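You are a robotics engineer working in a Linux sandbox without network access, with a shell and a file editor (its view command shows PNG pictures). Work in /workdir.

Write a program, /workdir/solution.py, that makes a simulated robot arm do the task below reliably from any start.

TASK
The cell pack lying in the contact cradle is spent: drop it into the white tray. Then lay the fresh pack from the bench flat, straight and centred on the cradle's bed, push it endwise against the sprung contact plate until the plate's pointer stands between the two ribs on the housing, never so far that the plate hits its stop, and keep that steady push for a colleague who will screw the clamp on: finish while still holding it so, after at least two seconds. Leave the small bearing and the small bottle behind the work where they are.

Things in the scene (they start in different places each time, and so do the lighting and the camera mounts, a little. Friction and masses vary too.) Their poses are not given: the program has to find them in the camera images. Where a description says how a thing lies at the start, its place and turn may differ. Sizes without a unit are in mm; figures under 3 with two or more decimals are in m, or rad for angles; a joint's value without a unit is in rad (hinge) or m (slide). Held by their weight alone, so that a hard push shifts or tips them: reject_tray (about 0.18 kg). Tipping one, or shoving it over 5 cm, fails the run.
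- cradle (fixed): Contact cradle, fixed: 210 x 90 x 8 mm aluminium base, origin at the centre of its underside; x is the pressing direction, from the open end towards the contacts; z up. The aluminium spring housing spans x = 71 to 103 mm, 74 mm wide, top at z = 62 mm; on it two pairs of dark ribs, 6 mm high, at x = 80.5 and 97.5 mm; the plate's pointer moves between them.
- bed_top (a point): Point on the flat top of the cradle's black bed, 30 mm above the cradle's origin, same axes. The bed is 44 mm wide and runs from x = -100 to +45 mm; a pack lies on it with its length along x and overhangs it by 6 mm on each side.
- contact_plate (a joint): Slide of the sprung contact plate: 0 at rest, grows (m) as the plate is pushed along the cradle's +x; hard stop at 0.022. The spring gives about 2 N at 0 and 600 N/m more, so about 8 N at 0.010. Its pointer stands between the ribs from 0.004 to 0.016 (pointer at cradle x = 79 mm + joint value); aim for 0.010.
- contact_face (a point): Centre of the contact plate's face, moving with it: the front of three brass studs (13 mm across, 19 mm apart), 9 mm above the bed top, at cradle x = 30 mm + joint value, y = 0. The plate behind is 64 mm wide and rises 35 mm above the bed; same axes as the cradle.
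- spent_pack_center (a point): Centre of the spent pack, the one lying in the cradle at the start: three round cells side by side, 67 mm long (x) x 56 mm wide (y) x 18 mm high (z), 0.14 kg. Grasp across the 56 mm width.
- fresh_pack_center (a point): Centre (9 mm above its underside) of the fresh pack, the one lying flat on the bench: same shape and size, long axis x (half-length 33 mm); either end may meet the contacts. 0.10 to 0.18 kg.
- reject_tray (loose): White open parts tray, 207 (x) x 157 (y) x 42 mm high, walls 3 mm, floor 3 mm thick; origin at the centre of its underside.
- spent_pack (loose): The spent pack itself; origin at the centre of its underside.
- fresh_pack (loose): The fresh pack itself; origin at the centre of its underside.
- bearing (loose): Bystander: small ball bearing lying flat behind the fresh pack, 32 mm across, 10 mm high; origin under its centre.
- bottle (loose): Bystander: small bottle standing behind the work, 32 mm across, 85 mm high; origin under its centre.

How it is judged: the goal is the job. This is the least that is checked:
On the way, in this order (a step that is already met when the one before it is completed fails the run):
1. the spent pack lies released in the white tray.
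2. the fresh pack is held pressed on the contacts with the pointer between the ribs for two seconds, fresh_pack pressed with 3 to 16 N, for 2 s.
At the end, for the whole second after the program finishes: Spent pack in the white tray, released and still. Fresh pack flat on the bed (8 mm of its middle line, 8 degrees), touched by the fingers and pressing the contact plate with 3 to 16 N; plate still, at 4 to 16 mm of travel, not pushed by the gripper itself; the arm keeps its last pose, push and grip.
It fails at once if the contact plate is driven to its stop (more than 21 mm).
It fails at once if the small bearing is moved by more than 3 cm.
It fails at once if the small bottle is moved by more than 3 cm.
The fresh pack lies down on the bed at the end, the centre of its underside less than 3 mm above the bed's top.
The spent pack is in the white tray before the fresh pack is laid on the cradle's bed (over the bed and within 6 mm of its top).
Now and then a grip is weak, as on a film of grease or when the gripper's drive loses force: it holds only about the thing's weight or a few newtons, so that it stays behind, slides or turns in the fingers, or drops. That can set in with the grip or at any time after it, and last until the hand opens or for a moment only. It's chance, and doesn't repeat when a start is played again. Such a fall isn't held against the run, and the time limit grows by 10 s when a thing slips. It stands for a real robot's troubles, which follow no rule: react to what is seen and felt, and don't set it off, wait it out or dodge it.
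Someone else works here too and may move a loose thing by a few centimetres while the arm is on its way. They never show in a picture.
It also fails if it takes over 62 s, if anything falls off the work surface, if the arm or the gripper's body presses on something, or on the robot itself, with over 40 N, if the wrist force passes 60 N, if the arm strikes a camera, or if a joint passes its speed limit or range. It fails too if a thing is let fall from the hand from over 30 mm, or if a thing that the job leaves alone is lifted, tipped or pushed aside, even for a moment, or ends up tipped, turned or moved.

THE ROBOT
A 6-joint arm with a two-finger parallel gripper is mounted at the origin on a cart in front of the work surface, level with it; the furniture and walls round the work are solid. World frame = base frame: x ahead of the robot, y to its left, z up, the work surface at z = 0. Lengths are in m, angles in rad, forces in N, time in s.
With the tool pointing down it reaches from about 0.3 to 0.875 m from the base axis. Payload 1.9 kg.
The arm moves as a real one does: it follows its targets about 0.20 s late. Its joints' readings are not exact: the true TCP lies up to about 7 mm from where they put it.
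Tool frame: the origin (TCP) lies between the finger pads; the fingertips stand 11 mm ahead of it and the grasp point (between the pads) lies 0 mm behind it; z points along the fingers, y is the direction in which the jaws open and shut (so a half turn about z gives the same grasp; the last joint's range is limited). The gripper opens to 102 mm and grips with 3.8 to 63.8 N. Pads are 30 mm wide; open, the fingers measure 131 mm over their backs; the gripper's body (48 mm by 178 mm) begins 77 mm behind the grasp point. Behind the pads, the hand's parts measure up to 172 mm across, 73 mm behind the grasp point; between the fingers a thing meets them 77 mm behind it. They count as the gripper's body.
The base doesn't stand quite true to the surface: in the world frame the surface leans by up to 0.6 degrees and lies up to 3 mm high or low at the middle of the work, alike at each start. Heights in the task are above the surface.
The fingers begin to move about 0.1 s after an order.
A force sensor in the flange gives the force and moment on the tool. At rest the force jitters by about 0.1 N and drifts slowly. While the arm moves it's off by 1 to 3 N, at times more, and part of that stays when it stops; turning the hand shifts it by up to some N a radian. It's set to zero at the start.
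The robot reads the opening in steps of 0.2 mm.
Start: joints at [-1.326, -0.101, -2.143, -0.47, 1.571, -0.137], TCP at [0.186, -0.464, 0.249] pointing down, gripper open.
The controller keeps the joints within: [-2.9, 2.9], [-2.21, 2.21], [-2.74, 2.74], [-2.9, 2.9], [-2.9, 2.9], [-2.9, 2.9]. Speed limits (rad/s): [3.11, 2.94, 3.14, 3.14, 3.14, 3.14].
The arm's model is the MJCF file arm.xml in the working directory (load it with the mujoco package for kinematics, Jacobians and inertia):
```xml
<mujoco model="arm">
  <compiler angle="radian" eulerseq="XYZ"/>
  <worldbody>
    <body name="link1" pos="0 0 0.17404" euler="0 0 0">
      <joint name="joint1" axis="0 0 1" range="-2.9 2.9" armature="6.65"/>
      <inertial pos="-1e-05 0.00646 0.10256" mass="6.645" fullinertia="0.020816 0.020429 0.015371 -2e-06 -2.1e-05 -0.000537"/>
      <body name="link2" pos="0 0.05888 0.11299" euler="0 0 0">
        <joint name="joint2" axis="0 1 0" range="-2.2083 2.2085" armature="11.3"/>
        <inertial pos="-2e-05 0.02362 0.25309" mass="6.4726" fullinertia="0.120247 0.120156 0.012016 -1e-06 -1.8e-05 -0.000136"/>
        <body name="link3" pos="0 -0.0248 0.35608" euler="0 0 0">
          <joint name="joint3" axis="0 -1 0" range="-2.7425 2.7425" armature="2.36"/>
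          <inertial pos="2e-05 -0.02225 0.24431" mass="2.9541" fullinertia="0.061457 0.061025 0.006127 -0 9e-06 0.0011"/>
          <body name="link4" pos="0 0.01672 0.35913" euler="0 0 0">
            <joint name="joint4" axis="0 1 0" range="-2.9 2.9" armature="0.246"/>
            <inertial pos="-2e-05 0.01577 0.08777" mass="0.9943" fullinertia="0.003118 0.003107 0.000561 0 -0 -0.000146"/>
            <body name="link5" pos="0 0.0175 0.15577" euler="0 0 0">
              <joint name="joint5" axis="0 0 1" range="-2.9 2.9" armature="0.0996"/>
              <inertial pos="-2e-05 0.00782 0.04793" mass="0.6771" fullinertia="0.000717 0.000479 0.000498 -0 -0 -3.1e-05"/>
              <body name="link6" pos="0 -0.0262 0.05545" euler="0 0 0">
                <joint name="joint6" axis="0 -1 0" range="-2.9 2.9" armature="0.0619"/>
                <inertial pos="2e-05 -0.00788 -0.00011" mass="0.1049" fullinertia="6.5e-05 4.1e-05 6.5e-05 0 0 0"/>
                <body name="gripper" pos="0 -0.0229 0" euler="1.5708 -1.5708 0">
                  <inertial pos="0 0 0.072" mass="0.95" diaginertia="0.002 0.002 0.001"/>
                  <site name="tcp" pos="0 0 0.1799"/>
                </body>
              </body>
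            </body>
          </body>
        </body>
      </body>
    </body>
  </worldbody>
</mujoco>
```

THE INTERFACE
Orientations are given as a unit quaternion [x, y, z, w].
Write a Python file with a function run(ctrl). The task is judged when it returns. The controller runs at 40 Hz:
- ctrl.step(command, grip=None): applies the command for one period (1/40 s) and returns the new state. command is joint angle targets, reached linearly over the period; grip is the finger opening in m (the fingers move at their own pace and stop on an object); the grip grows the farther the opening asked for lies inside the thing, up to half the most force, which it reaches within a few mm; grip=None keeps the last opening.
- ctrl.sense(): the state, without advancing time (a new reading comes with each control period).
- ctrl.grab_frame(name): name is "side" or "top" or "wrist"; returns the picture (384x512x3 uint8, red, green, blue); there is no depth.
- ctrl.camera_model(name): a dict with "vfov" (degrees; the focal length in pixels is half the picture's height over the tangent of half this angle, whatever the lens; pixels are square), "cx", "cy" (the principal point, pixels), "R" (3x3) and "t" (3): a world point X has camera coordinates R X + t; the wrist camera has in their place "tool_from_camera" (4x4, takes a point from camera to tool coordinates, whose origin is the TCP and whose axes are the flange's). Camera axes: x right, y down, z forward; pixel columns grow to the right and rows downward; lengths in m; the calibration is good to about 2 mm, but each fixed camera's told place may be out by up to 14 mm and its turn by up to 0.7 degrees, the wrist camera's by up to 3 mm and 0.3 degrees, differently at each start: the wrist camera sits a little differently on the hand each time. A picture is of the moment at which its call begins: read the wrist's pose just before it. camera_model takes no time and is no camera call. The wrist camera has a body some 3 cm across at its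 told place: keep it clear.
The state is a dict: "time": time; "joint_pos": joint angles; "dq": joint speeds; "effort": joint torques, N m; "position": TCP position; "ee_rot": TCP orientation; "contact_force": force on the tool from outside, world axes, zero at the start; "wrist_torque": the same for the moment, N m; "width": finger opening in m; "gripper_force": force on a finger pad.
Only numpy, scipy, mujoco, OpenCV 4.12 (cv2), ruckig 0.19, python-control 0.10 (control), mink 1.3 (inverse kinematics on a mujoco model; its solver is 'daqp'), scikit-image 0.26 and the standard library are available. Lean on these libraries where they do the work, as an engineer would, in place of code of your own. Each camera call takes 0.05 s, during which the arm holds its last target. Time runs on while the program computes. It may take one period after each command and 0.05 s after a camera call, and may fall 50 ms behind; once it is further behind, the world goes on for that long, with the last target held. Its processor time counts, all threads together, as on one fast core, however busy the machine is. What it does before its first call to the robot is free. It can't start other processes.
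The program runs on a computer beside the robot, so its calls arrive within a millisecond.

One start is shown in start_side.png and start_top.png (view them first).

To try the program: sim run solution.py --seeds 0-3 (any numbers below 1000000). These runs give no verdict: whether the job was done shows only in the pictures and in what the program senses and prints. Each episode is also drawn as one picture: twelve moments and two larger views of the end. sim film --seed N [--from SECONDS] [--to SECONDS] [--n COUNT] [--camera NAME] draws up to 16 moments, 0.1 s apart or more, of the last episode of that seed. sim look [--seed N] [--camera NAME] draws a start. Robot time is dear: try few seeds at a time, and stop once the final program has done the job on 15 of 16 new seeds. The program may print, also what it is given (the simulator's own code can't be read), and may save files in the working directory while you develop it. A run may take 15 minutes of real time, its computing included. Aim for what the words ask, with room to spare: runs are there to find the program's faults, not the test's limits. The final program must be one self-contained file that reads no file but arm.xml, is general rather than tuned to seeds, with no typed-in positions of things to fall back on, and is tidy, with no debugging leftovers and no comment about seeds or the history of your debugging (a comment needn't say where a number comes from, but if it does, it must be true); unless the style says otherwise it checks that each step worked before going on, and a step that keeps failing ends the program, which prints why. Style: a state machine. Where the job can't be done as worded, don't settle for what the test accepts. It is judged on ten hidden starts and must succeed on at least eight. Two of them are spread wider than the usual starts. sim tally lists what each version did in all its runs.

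View /workdir/start_side.png

View /workdir/start_top.png

```bash
cd /workdir; ls -la; cat arm.xml | head -5; sim --help; sim run --help; sim look --help; sim film --help; nproc; python -V
```

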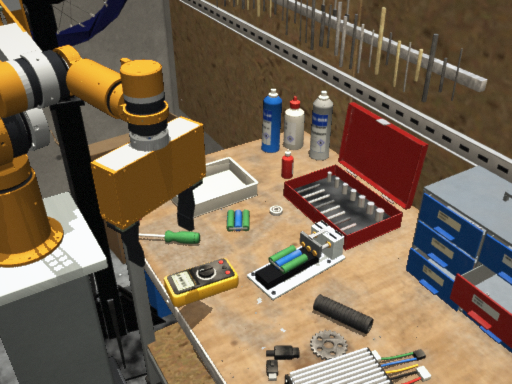

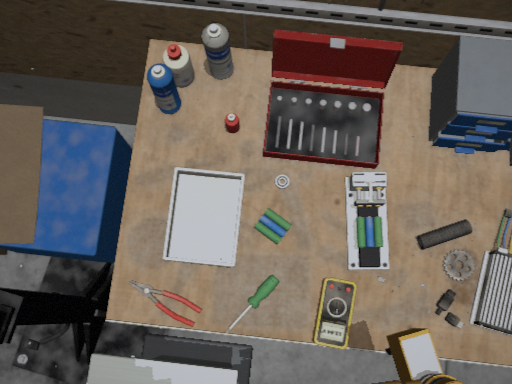

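```text
total 620
drwxr-xr-x  3 agent agent   4096 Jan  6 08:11 .
drwxr-xr-x 23 root  root    4096 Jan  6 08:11 ..
-rw-r--r--  1 agent agent   2091 Jan  1  1970 arm.xml
drwxr-xr-x  2 agent agent   4096 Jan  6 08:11 pics
-rw-r--r--  1 agent agent 337532 Jan  1  1970 start_side.png
-rw-r--r--  1 agent agent 277665 Jan  1  1970 start_top.png
<mujoco model="arm">
  <compiler angle="radian" eulerseq="XYZ"/>
  <worldbody>
    <body name="link1" pos="0 0 0.17404" euler="0 0 0">
      <joint name="joint1" axis="0 0 1" range="-2.9 2.9" armature="6.65"/>
usage: sim [-h] {run,look,film,tally} ...

positional arguments:
  {run,look,film,tally}

options:
  -h, --help            show this help message and exit
usage: sim run [-h] [--seeds SEEDS] [--film] program

positional arguments:
  program

options:
  -h, --help     show this help message and exit
  --seeds SEEDS
  --film
usage: sim look [-h] [--seed SEED] [--camera CAMERA]

options:
  -h, --help       show this help message and exit
  --seed SEED
  --camera CAMERA
usage: sim film [-h] [--seed SEED] [--from START] [--to STOP] [--n N]
                [--camera CAMERA]

options:
  -h, --help       show this help message and exit
  --seed SEED
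  --from START
  --to STOP
  --n N
  --camera CAMERA
4
Python 3.13.15
```

```bash
cd /workdir; for s in 0 1 2 3 4 5 6 7; do sim look --seed $s --camera top; done; sim look --seed 0 --camera wrist; sim look --seed 0; ls -la pics; sim tally
```

```text
picture: /workdir/pics/look_1.png
picture: /workdir/pics/look_2.png
picture: /workdir/pics/look_3.png
picture: /workdir/pics/look_4.png
picture: /workdir/pics/look_5.png
picture: /workdir/pics/look_6.png
picture: /workdir/pics/look_7.png
picture: /workdir/pics/look_8.png
picture: /workdir/pics/look_9.png
picture: /workdir/pics/look_10.png
total 2720
drwxr-xr-x 2 agent agent   4096 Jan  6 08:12 .
drwxr-xr-x 3 agent agent   4096 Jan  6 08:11 ..
-rw-r--r-- 1 agent agent 261459 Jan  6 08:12 look_1.png
-rw-r--r-- 1 agent agent 333189 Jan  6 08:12 look_10.png
-rw-r--r-- 1 agent agent 265652 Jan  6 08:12 look_2.png
-rw-r--r-- 1 agent agent 268339 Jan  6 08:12 look_3.png
-rw-r--r-- 1 agent agent 265117 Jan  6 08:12 look_4.png
-rw-r--r-- 1 agent agent 269715 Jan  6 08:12 look_5.png
-rw-r--r-- 1 agent agent 270562 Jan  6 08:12 look_6.png
-rw-r--r-- 1 agent agent 262480 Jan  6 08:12 look_7.png
-rw-r--r-- 1 agent agent 270365 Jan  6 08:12 look_8.png
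-rw-r--r-- 1 agent agent 288568 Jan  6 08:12 look_9.png
no runs yet
```

```bash
cd /workdir; mkdir -p dev; python -c "
import cv2,numpy as np
im=[cv2.imread(f'pics/look_{i}.png') for i in range(1,11)]
print([i.shape for i in im])
cv2.imwrite('dev/m.png',np.vstack([np.hstack(im[0:3]),np.hstack(im[3:6]),np.hstack(im[6:9])]))
"
```

View /workdir/dev/m.png

```text
[(384, 512, 3), (384, 512, 3), (384, 512, 3), (384, 512, 3), (384, 512, 3), (384, 512, 3), (384, 512, 3), (384, 512, 3), (384, 512, 3), (384, 512, 3)]
```

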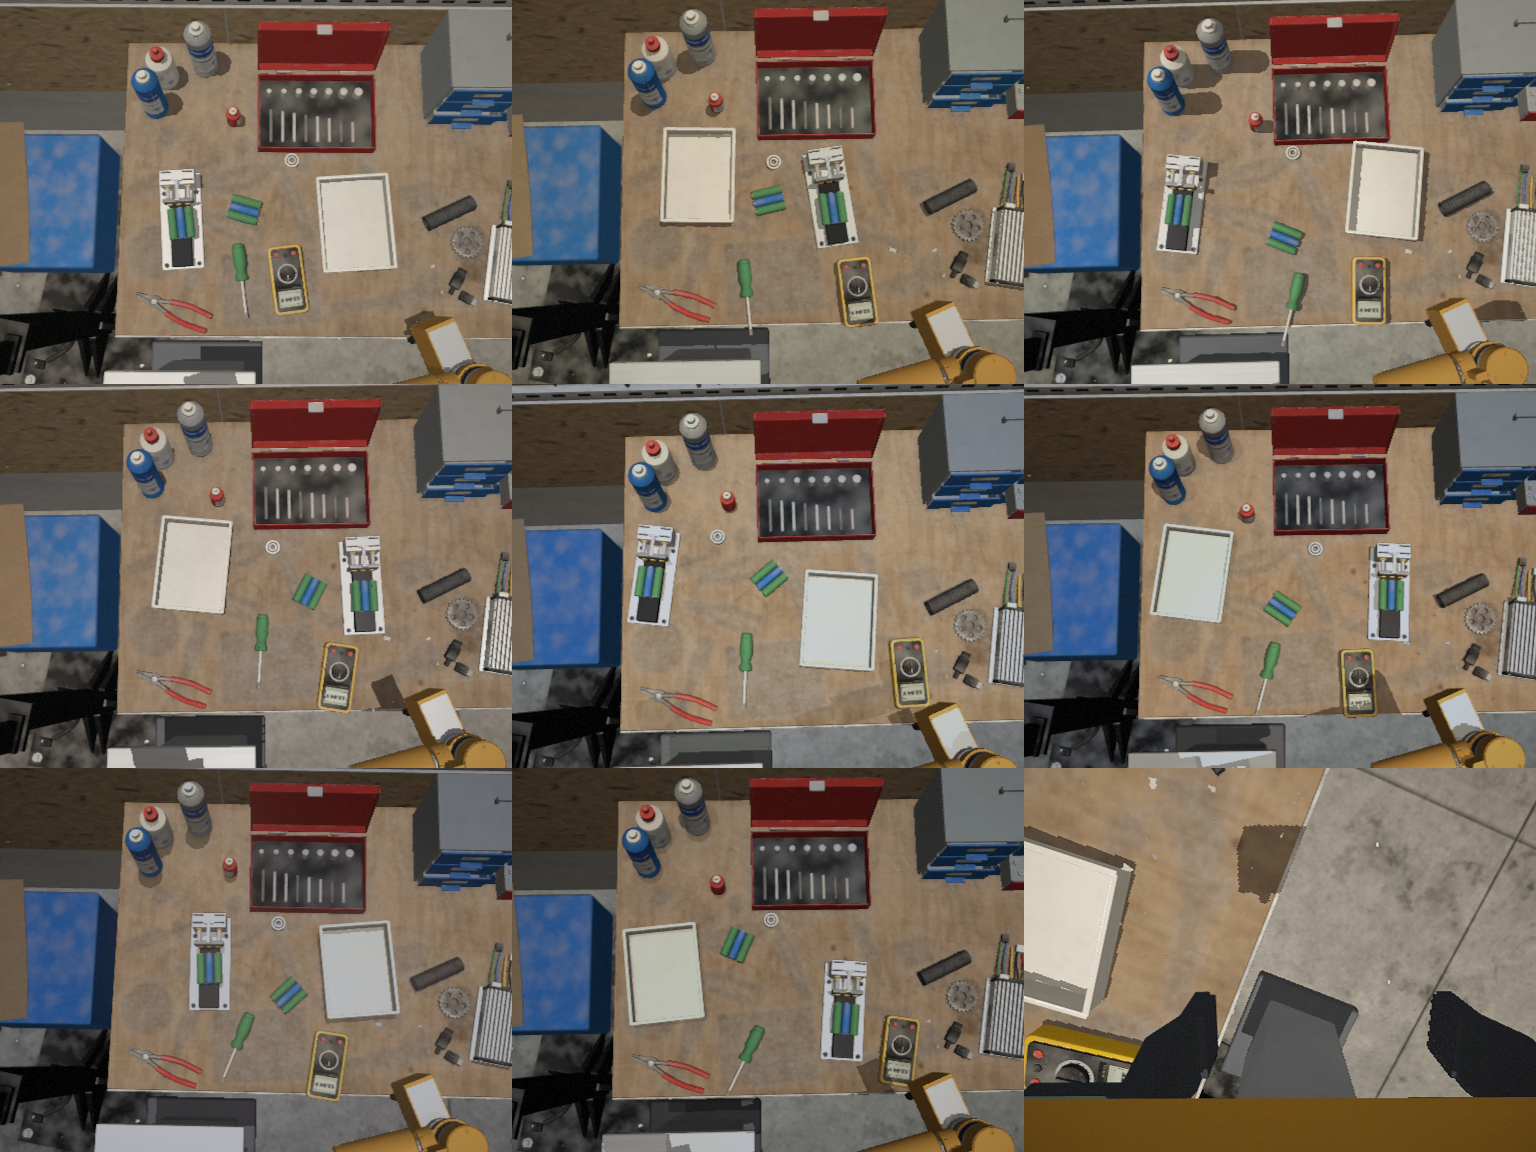

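```bash
cd /workdir; cat > dev/probe0.py <<'E'
import numpy as np, cv2, pickle, time
def run(ctrl):
    s=ctrl.sense(); print(s)
    d={}
    for n in ("top","side","wrist"):
        m=ctrl.camera_model(n); print(n,m)
        d[n]=(m,ctrl.grab_frame(n))
    pickle.dump(d,open(f'/workdir/dev/p0_{int(time.time()*1000)}.pkl','wb'))
E
sim run dev/probe0.py --seeds 0; ls dev
```

```text
seed 0: ran (1.45 s)
  peaks (forces smoothed over 0.04 s; joint_speed as a share of its limit): {'wrist_N': 0.02, 'joint_speed': 0.0}
  printed:
    {'time': 0.0, 'joint_pos': array([-1.32601126, -0.1012867 , -2.14261615, -0.46979228,  1.57079832,
           -0.13701999]), 'dq': array([ 0.00060312, -0.00027048, -0.00112102, -0.00062209, -0.00084842,
            0.00017504]), 'effort': array([ 1.44578683e-01, -1.87376699e+01,  2.10625705e+01, -4.50968163e+00,
            2.94656672e-04,  8.31224145e-03]), 'position': array([ 0.18626239, -0.46383481,  0.2493129 ]), 'ee_rot': array([ 8.28431037e-01, -5.60090956e-01, -2.74986309e-04, -2.48183044e-04]), 'contact_force': array([0., 0., 0.]), 'wrist_torque': array([-3.92222105e-05, -5.51869032e-04,  3.33831317e-04]), 'gripper_force': 0.0, 'width': 0.10197}
    top {'vfov': 34.55281724157692, 'cx': 259.9981807338247, 'cy': 189.68513443116697, 'R': array([[-0.00307105, -0.99998828,  0.00374233],
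           [-0.98582851,  0.00239982, -0.16773903],
           [ 0.16772808, -0.00420443, -0.98582433]]), 't': array([-0.16644899,  0.54001875,  1.28103632])}
    side {'vfov': 38.9403682439364, 'cx': 256.49851931122276, 'cy': 195.49755288562912, 'R': array([[ 0.83630728, -0.54734275, -0.0317183 ],
           [-0.32985219, -0.45609676, -0.82654297],
           [ 0.43793568,  0.70170625, -0.56197924]]), 't': array([-0.5323674 ,  0.12328297,  1.25058381])}
    wrist {'vfov': 53.742189687184265, 'cx': 259.0110402086832, 'cy': 191.60036328238664, 'tool_from_camera': array([[ 1.26853847e-03, -9.67218698e-01, -2.53941688e-01,
             7.37776779e-02],
           [ 9.99998831e-01,  1.01003630e-03,  1.14833837e-03,
            -1.70838058e-02],
           [-8.54204021e-04, -2.53942848e-01,  9.67218848e-01,
            -1.59254880e-01],
           [ 0.00000000e+00,  0.00000000e+00,  0.00000000e+00,
             1.00000000e+00]])}
1 run
m.png
p0_1799223178495.pkl
probe0.py
```

```bash
cd /workdir; python -c "
import cv2,numpy as np
a=cv2.imread('pics/look_1.png')[140:300,140:420]
b=cv2.imread('start_side.png')[150:310,140:420]
cv2.imwrite('dev/m.png',cv2.resize(np.vstack([a,b]),None,fx=4,fy=4,interpolation=cv2.INTER_CUBIC))
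"
```

View /workdir/dev/m.png

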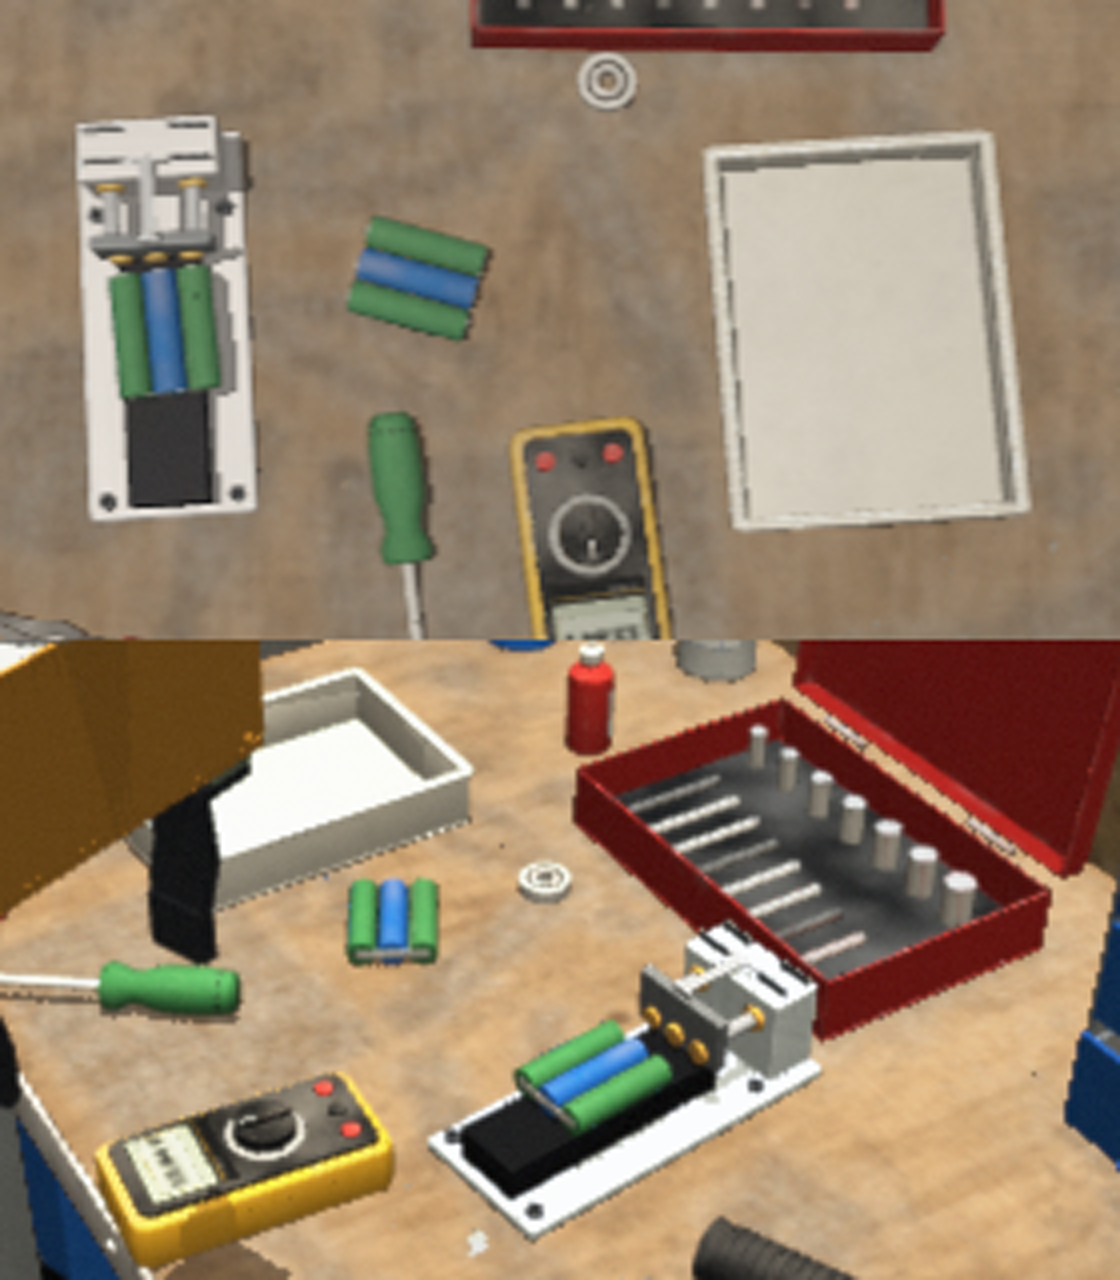

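```bash
cd /workdir; cat > dev/base.py <<'E'
import numpy as np, cv2, mujoco, mink, pickle, time
from ruckig import Ruckig, InputParameter, Trajectory
from scipy.spatial.transform import Rotation
DT=0.025
def down(yaw):
    c,s=np.cos(yaw),np.sin(yaw)
    return np.array([[c,s,0],[s,-c,0],[0,0,-1.]])
class Arm:
    def __init__(s,ctrl):
        s.ctrl=ctrl
        s.model=mujoco.MjModel.from_xml_path('/workdir/arm.xml')
        s.cfg=mink.Configuration(s.model)
        s.task=mink.FrameTask('tcp','site',1.0,0.3)
        s.state=ctrl.sense()
        s.q=s.state['joint_pos'].copy(); s.cfg.update(s.q)
        R=Rotation.from_quat(s.state['ee_rot']).as_matrix()
        s.pose=np.r_[s.state['position'],np.arctan2(R[1,0],R[0,0])]
        s.log=[]; s.frames=[]
    def step(s,pose=None,grip=None):
        if pose is not None:
            s.pose=np.array(pose)
            s.task.set_target(mink.SE3.from_rotation_and_translation(mink.SO3.from_matrix(down(pose[3])),s.pose[:3]))
            for _ in range(2):
                s.cfg.integrate_inplace(mink.solve_ik(s.cfg,[s.task],DT,'daqp',1e-9),DT)
            s.q=s.cfg.q.copy()
        s.state=s.ctrl.step(s.q,grip); s.log.append((s.pose.copy(),s.state))
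    def move(s,goal,v=0.5,a=1.5,stop=None):
        i=InputParameter(4); i.current_position=list(s.pose); i.target_position=list(goal)
        i.max_velocity=[v]*3+[1.8]; i.max_acceleration=[a]*3+[5]; i.max_jerk=[a*8]*3+[40]
        T=Trajectory(4); Ruckig(4).calculate(i,T)
        for t in np.arange(DT,T.duration+DT,DT):
            s.step(T.at_time(min(t,T.duration))[0])
            if stop and stop(): return True
    def wait(s,t,grip=None):
        for _ in range(int(t/DT)): s.step(grip=grip)
    def snap(s,tag,name='wrist'):
        st=s.ctrl.sense(); im=s.ctrl.grab_frame(name)
        s.frames.append((tag,name,s.ctrl.camera_model(name),st,im)); return s.frames[-1]
class View:
    def __init__(s,fr):
        tag,name,m,st,im=fr; s.im=im
        f=192/np.tan(np.radians(m['vfov'])/2)
        s.K=np.array([[f,0,m['cx']],[0,f,m['cy']],[0,0,1]])
        if name=='wrist':
            T=np.eye(4); T[:3,:3]=Rotation.from_quat(st['ee_rot']).as_matrix(); T[:3,3]=st['position']
            T=np.linalg.inv(T@m['tool_from_camera']); s.R,s.t=T[:3,:3],T[:3,3]
        else: s.R,s.t=m['R'],m['t']
    def project(s,X):
        p=(np.asarray(X)@s.R.T+s.t)@s.K.T; return p[...,:2]/p[...,2:]
    def back(s,uv,z):
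        uv=np.atleast_2d(uv); d=np.c_[uv,np.ones(len(uv))]@np.linalg.inv(s.K).T@s.R; C=-s.R.T@s.t
        return C+d*((z-C[2])/d[:,2])[:,None]
def packs(v):
    im=v.im.astype(np.float32); r,g,b=im.transpose(2,0,1); S=r+g+b+30
    G=((g-np.maximum(r,b))/S>0.04); B=((b-r)/S>0.12)&(b>g)
    n,l,st,c=cv2.connectedComponentsWithStats(cv2.morphologyEx((G|B).astype(np.uint8),cv2.MORPH_CLOSE,np.ones((3,3))))
    out=[]
    for k in range(1,n):
        m=l==k
        if 400<st[k,4]<1400 and 0.2<B[m].mean()<0.5:
            P=v.back(np.argwhere(m&B)[:,::-1],0.02); w,e=np.linalg.eigh(np.cov(P[:,:2].T))
            ring=cv2.dilate(m.astype(np.uint8),np.ones((15,15)))>0
            out.append((v.back(c[k],0.02)[0],np.arctan(e[1,1]/e[0,1]),(S[ring&~m]<200).mean()))
    return sorted(out,key=lambda o:-o[2])
E
cat dev/base.py > dev/probe1.py; cat >> dev/probe1.py <<'E'
def run(ctrl):
    a=Arm(ctrl); v=View(a.snap('top','top')); a.snap('side','side')
    P=packs(v); print(P)
    (p,y,_),(p2,y2,_)=P
    a.move([p[0]-0.02,p[1],0.22,y]); a.wait(.5); a.snap('c220')
    for z in (0.16,0.12,0.085):
        a.move([p[0]-0.01,p[1],z,y]); a.wait(.5,0.08); a.snap(f'c{z}')
    a.snap('side','side');a.snap('top','top')
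    a.move([p[0]-0.01,p[1],0.16,y])
    a.move([p2[0],p2[1],0.16,y2]); a.wait(.5); a.snap('f160')
    for z in (0.10,0.05):
        a.move([p2[0],p2[1],z,y2]); a.wait(.5); a.snap(f'f{z}')
    a.wait(1,0.056); a.snap('f56')
    pickle.dump((a.frames,a.log),open(f'/workdir/dev/p1_{int(time.time()*1000)}.pkl','wb'))
E
sim run dev/probe1.py --seeds 0-1; python -c "
import cv2,numpy as np,pickle,glob
fr,log=pickle.load(open(sorted(glob.glob('dev/p1_*'))[0],'rb'))
im=[f[4][...,::-1] for f in fr[2:]]
im=im[:5]+im[6:]
cv2.imwrite('dev/m.png',np.vstack([np.hstack(im[0:3]),np.hstack(im[3:6]),np.hstack(im[6:9])]))
"
```

View /workdir/dev/m.png

```text
seed 0: ran (12.12 s)
  peaks (forces smoothed over 0.04 s; joint_speed as a share of its limit): {'wrist_N': 1.64, 'joint_speed': 0.64}
  printed:
    [(array([0.47222455, 0.00419575, 0.02      ]), np.float64(0.12071409080206666), np.float64(0.16261682242990655)), (array([ 0.50086737, -0.1328111 ,  0.02      ]), np.float64(1.2910305513979639), np.float64(0.0))]
seed 1: ran (12.1 s)
  peaks (forces smoothed over 0.04 s; joint_speed as a share of its limit): {'wrist_N': 1.27, 'joint_speed': 0.64}
  printed:
    [(array([ 0.45746575, -0.3040539 ,  0.02      ]), np.float64(0.12091213380469087), np.float64(0.2730627306273063)), (array([ 0.47786629, -0.16678613,  0.02      ]), np.float64(-1.3421271927788443), np.float64(0.0))]
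seed 0 drawn, picture: /workdir/pics/film_3_0.png
seed 1 drawn, picture: /workdir/pics/film_3_1.png
2 run
```

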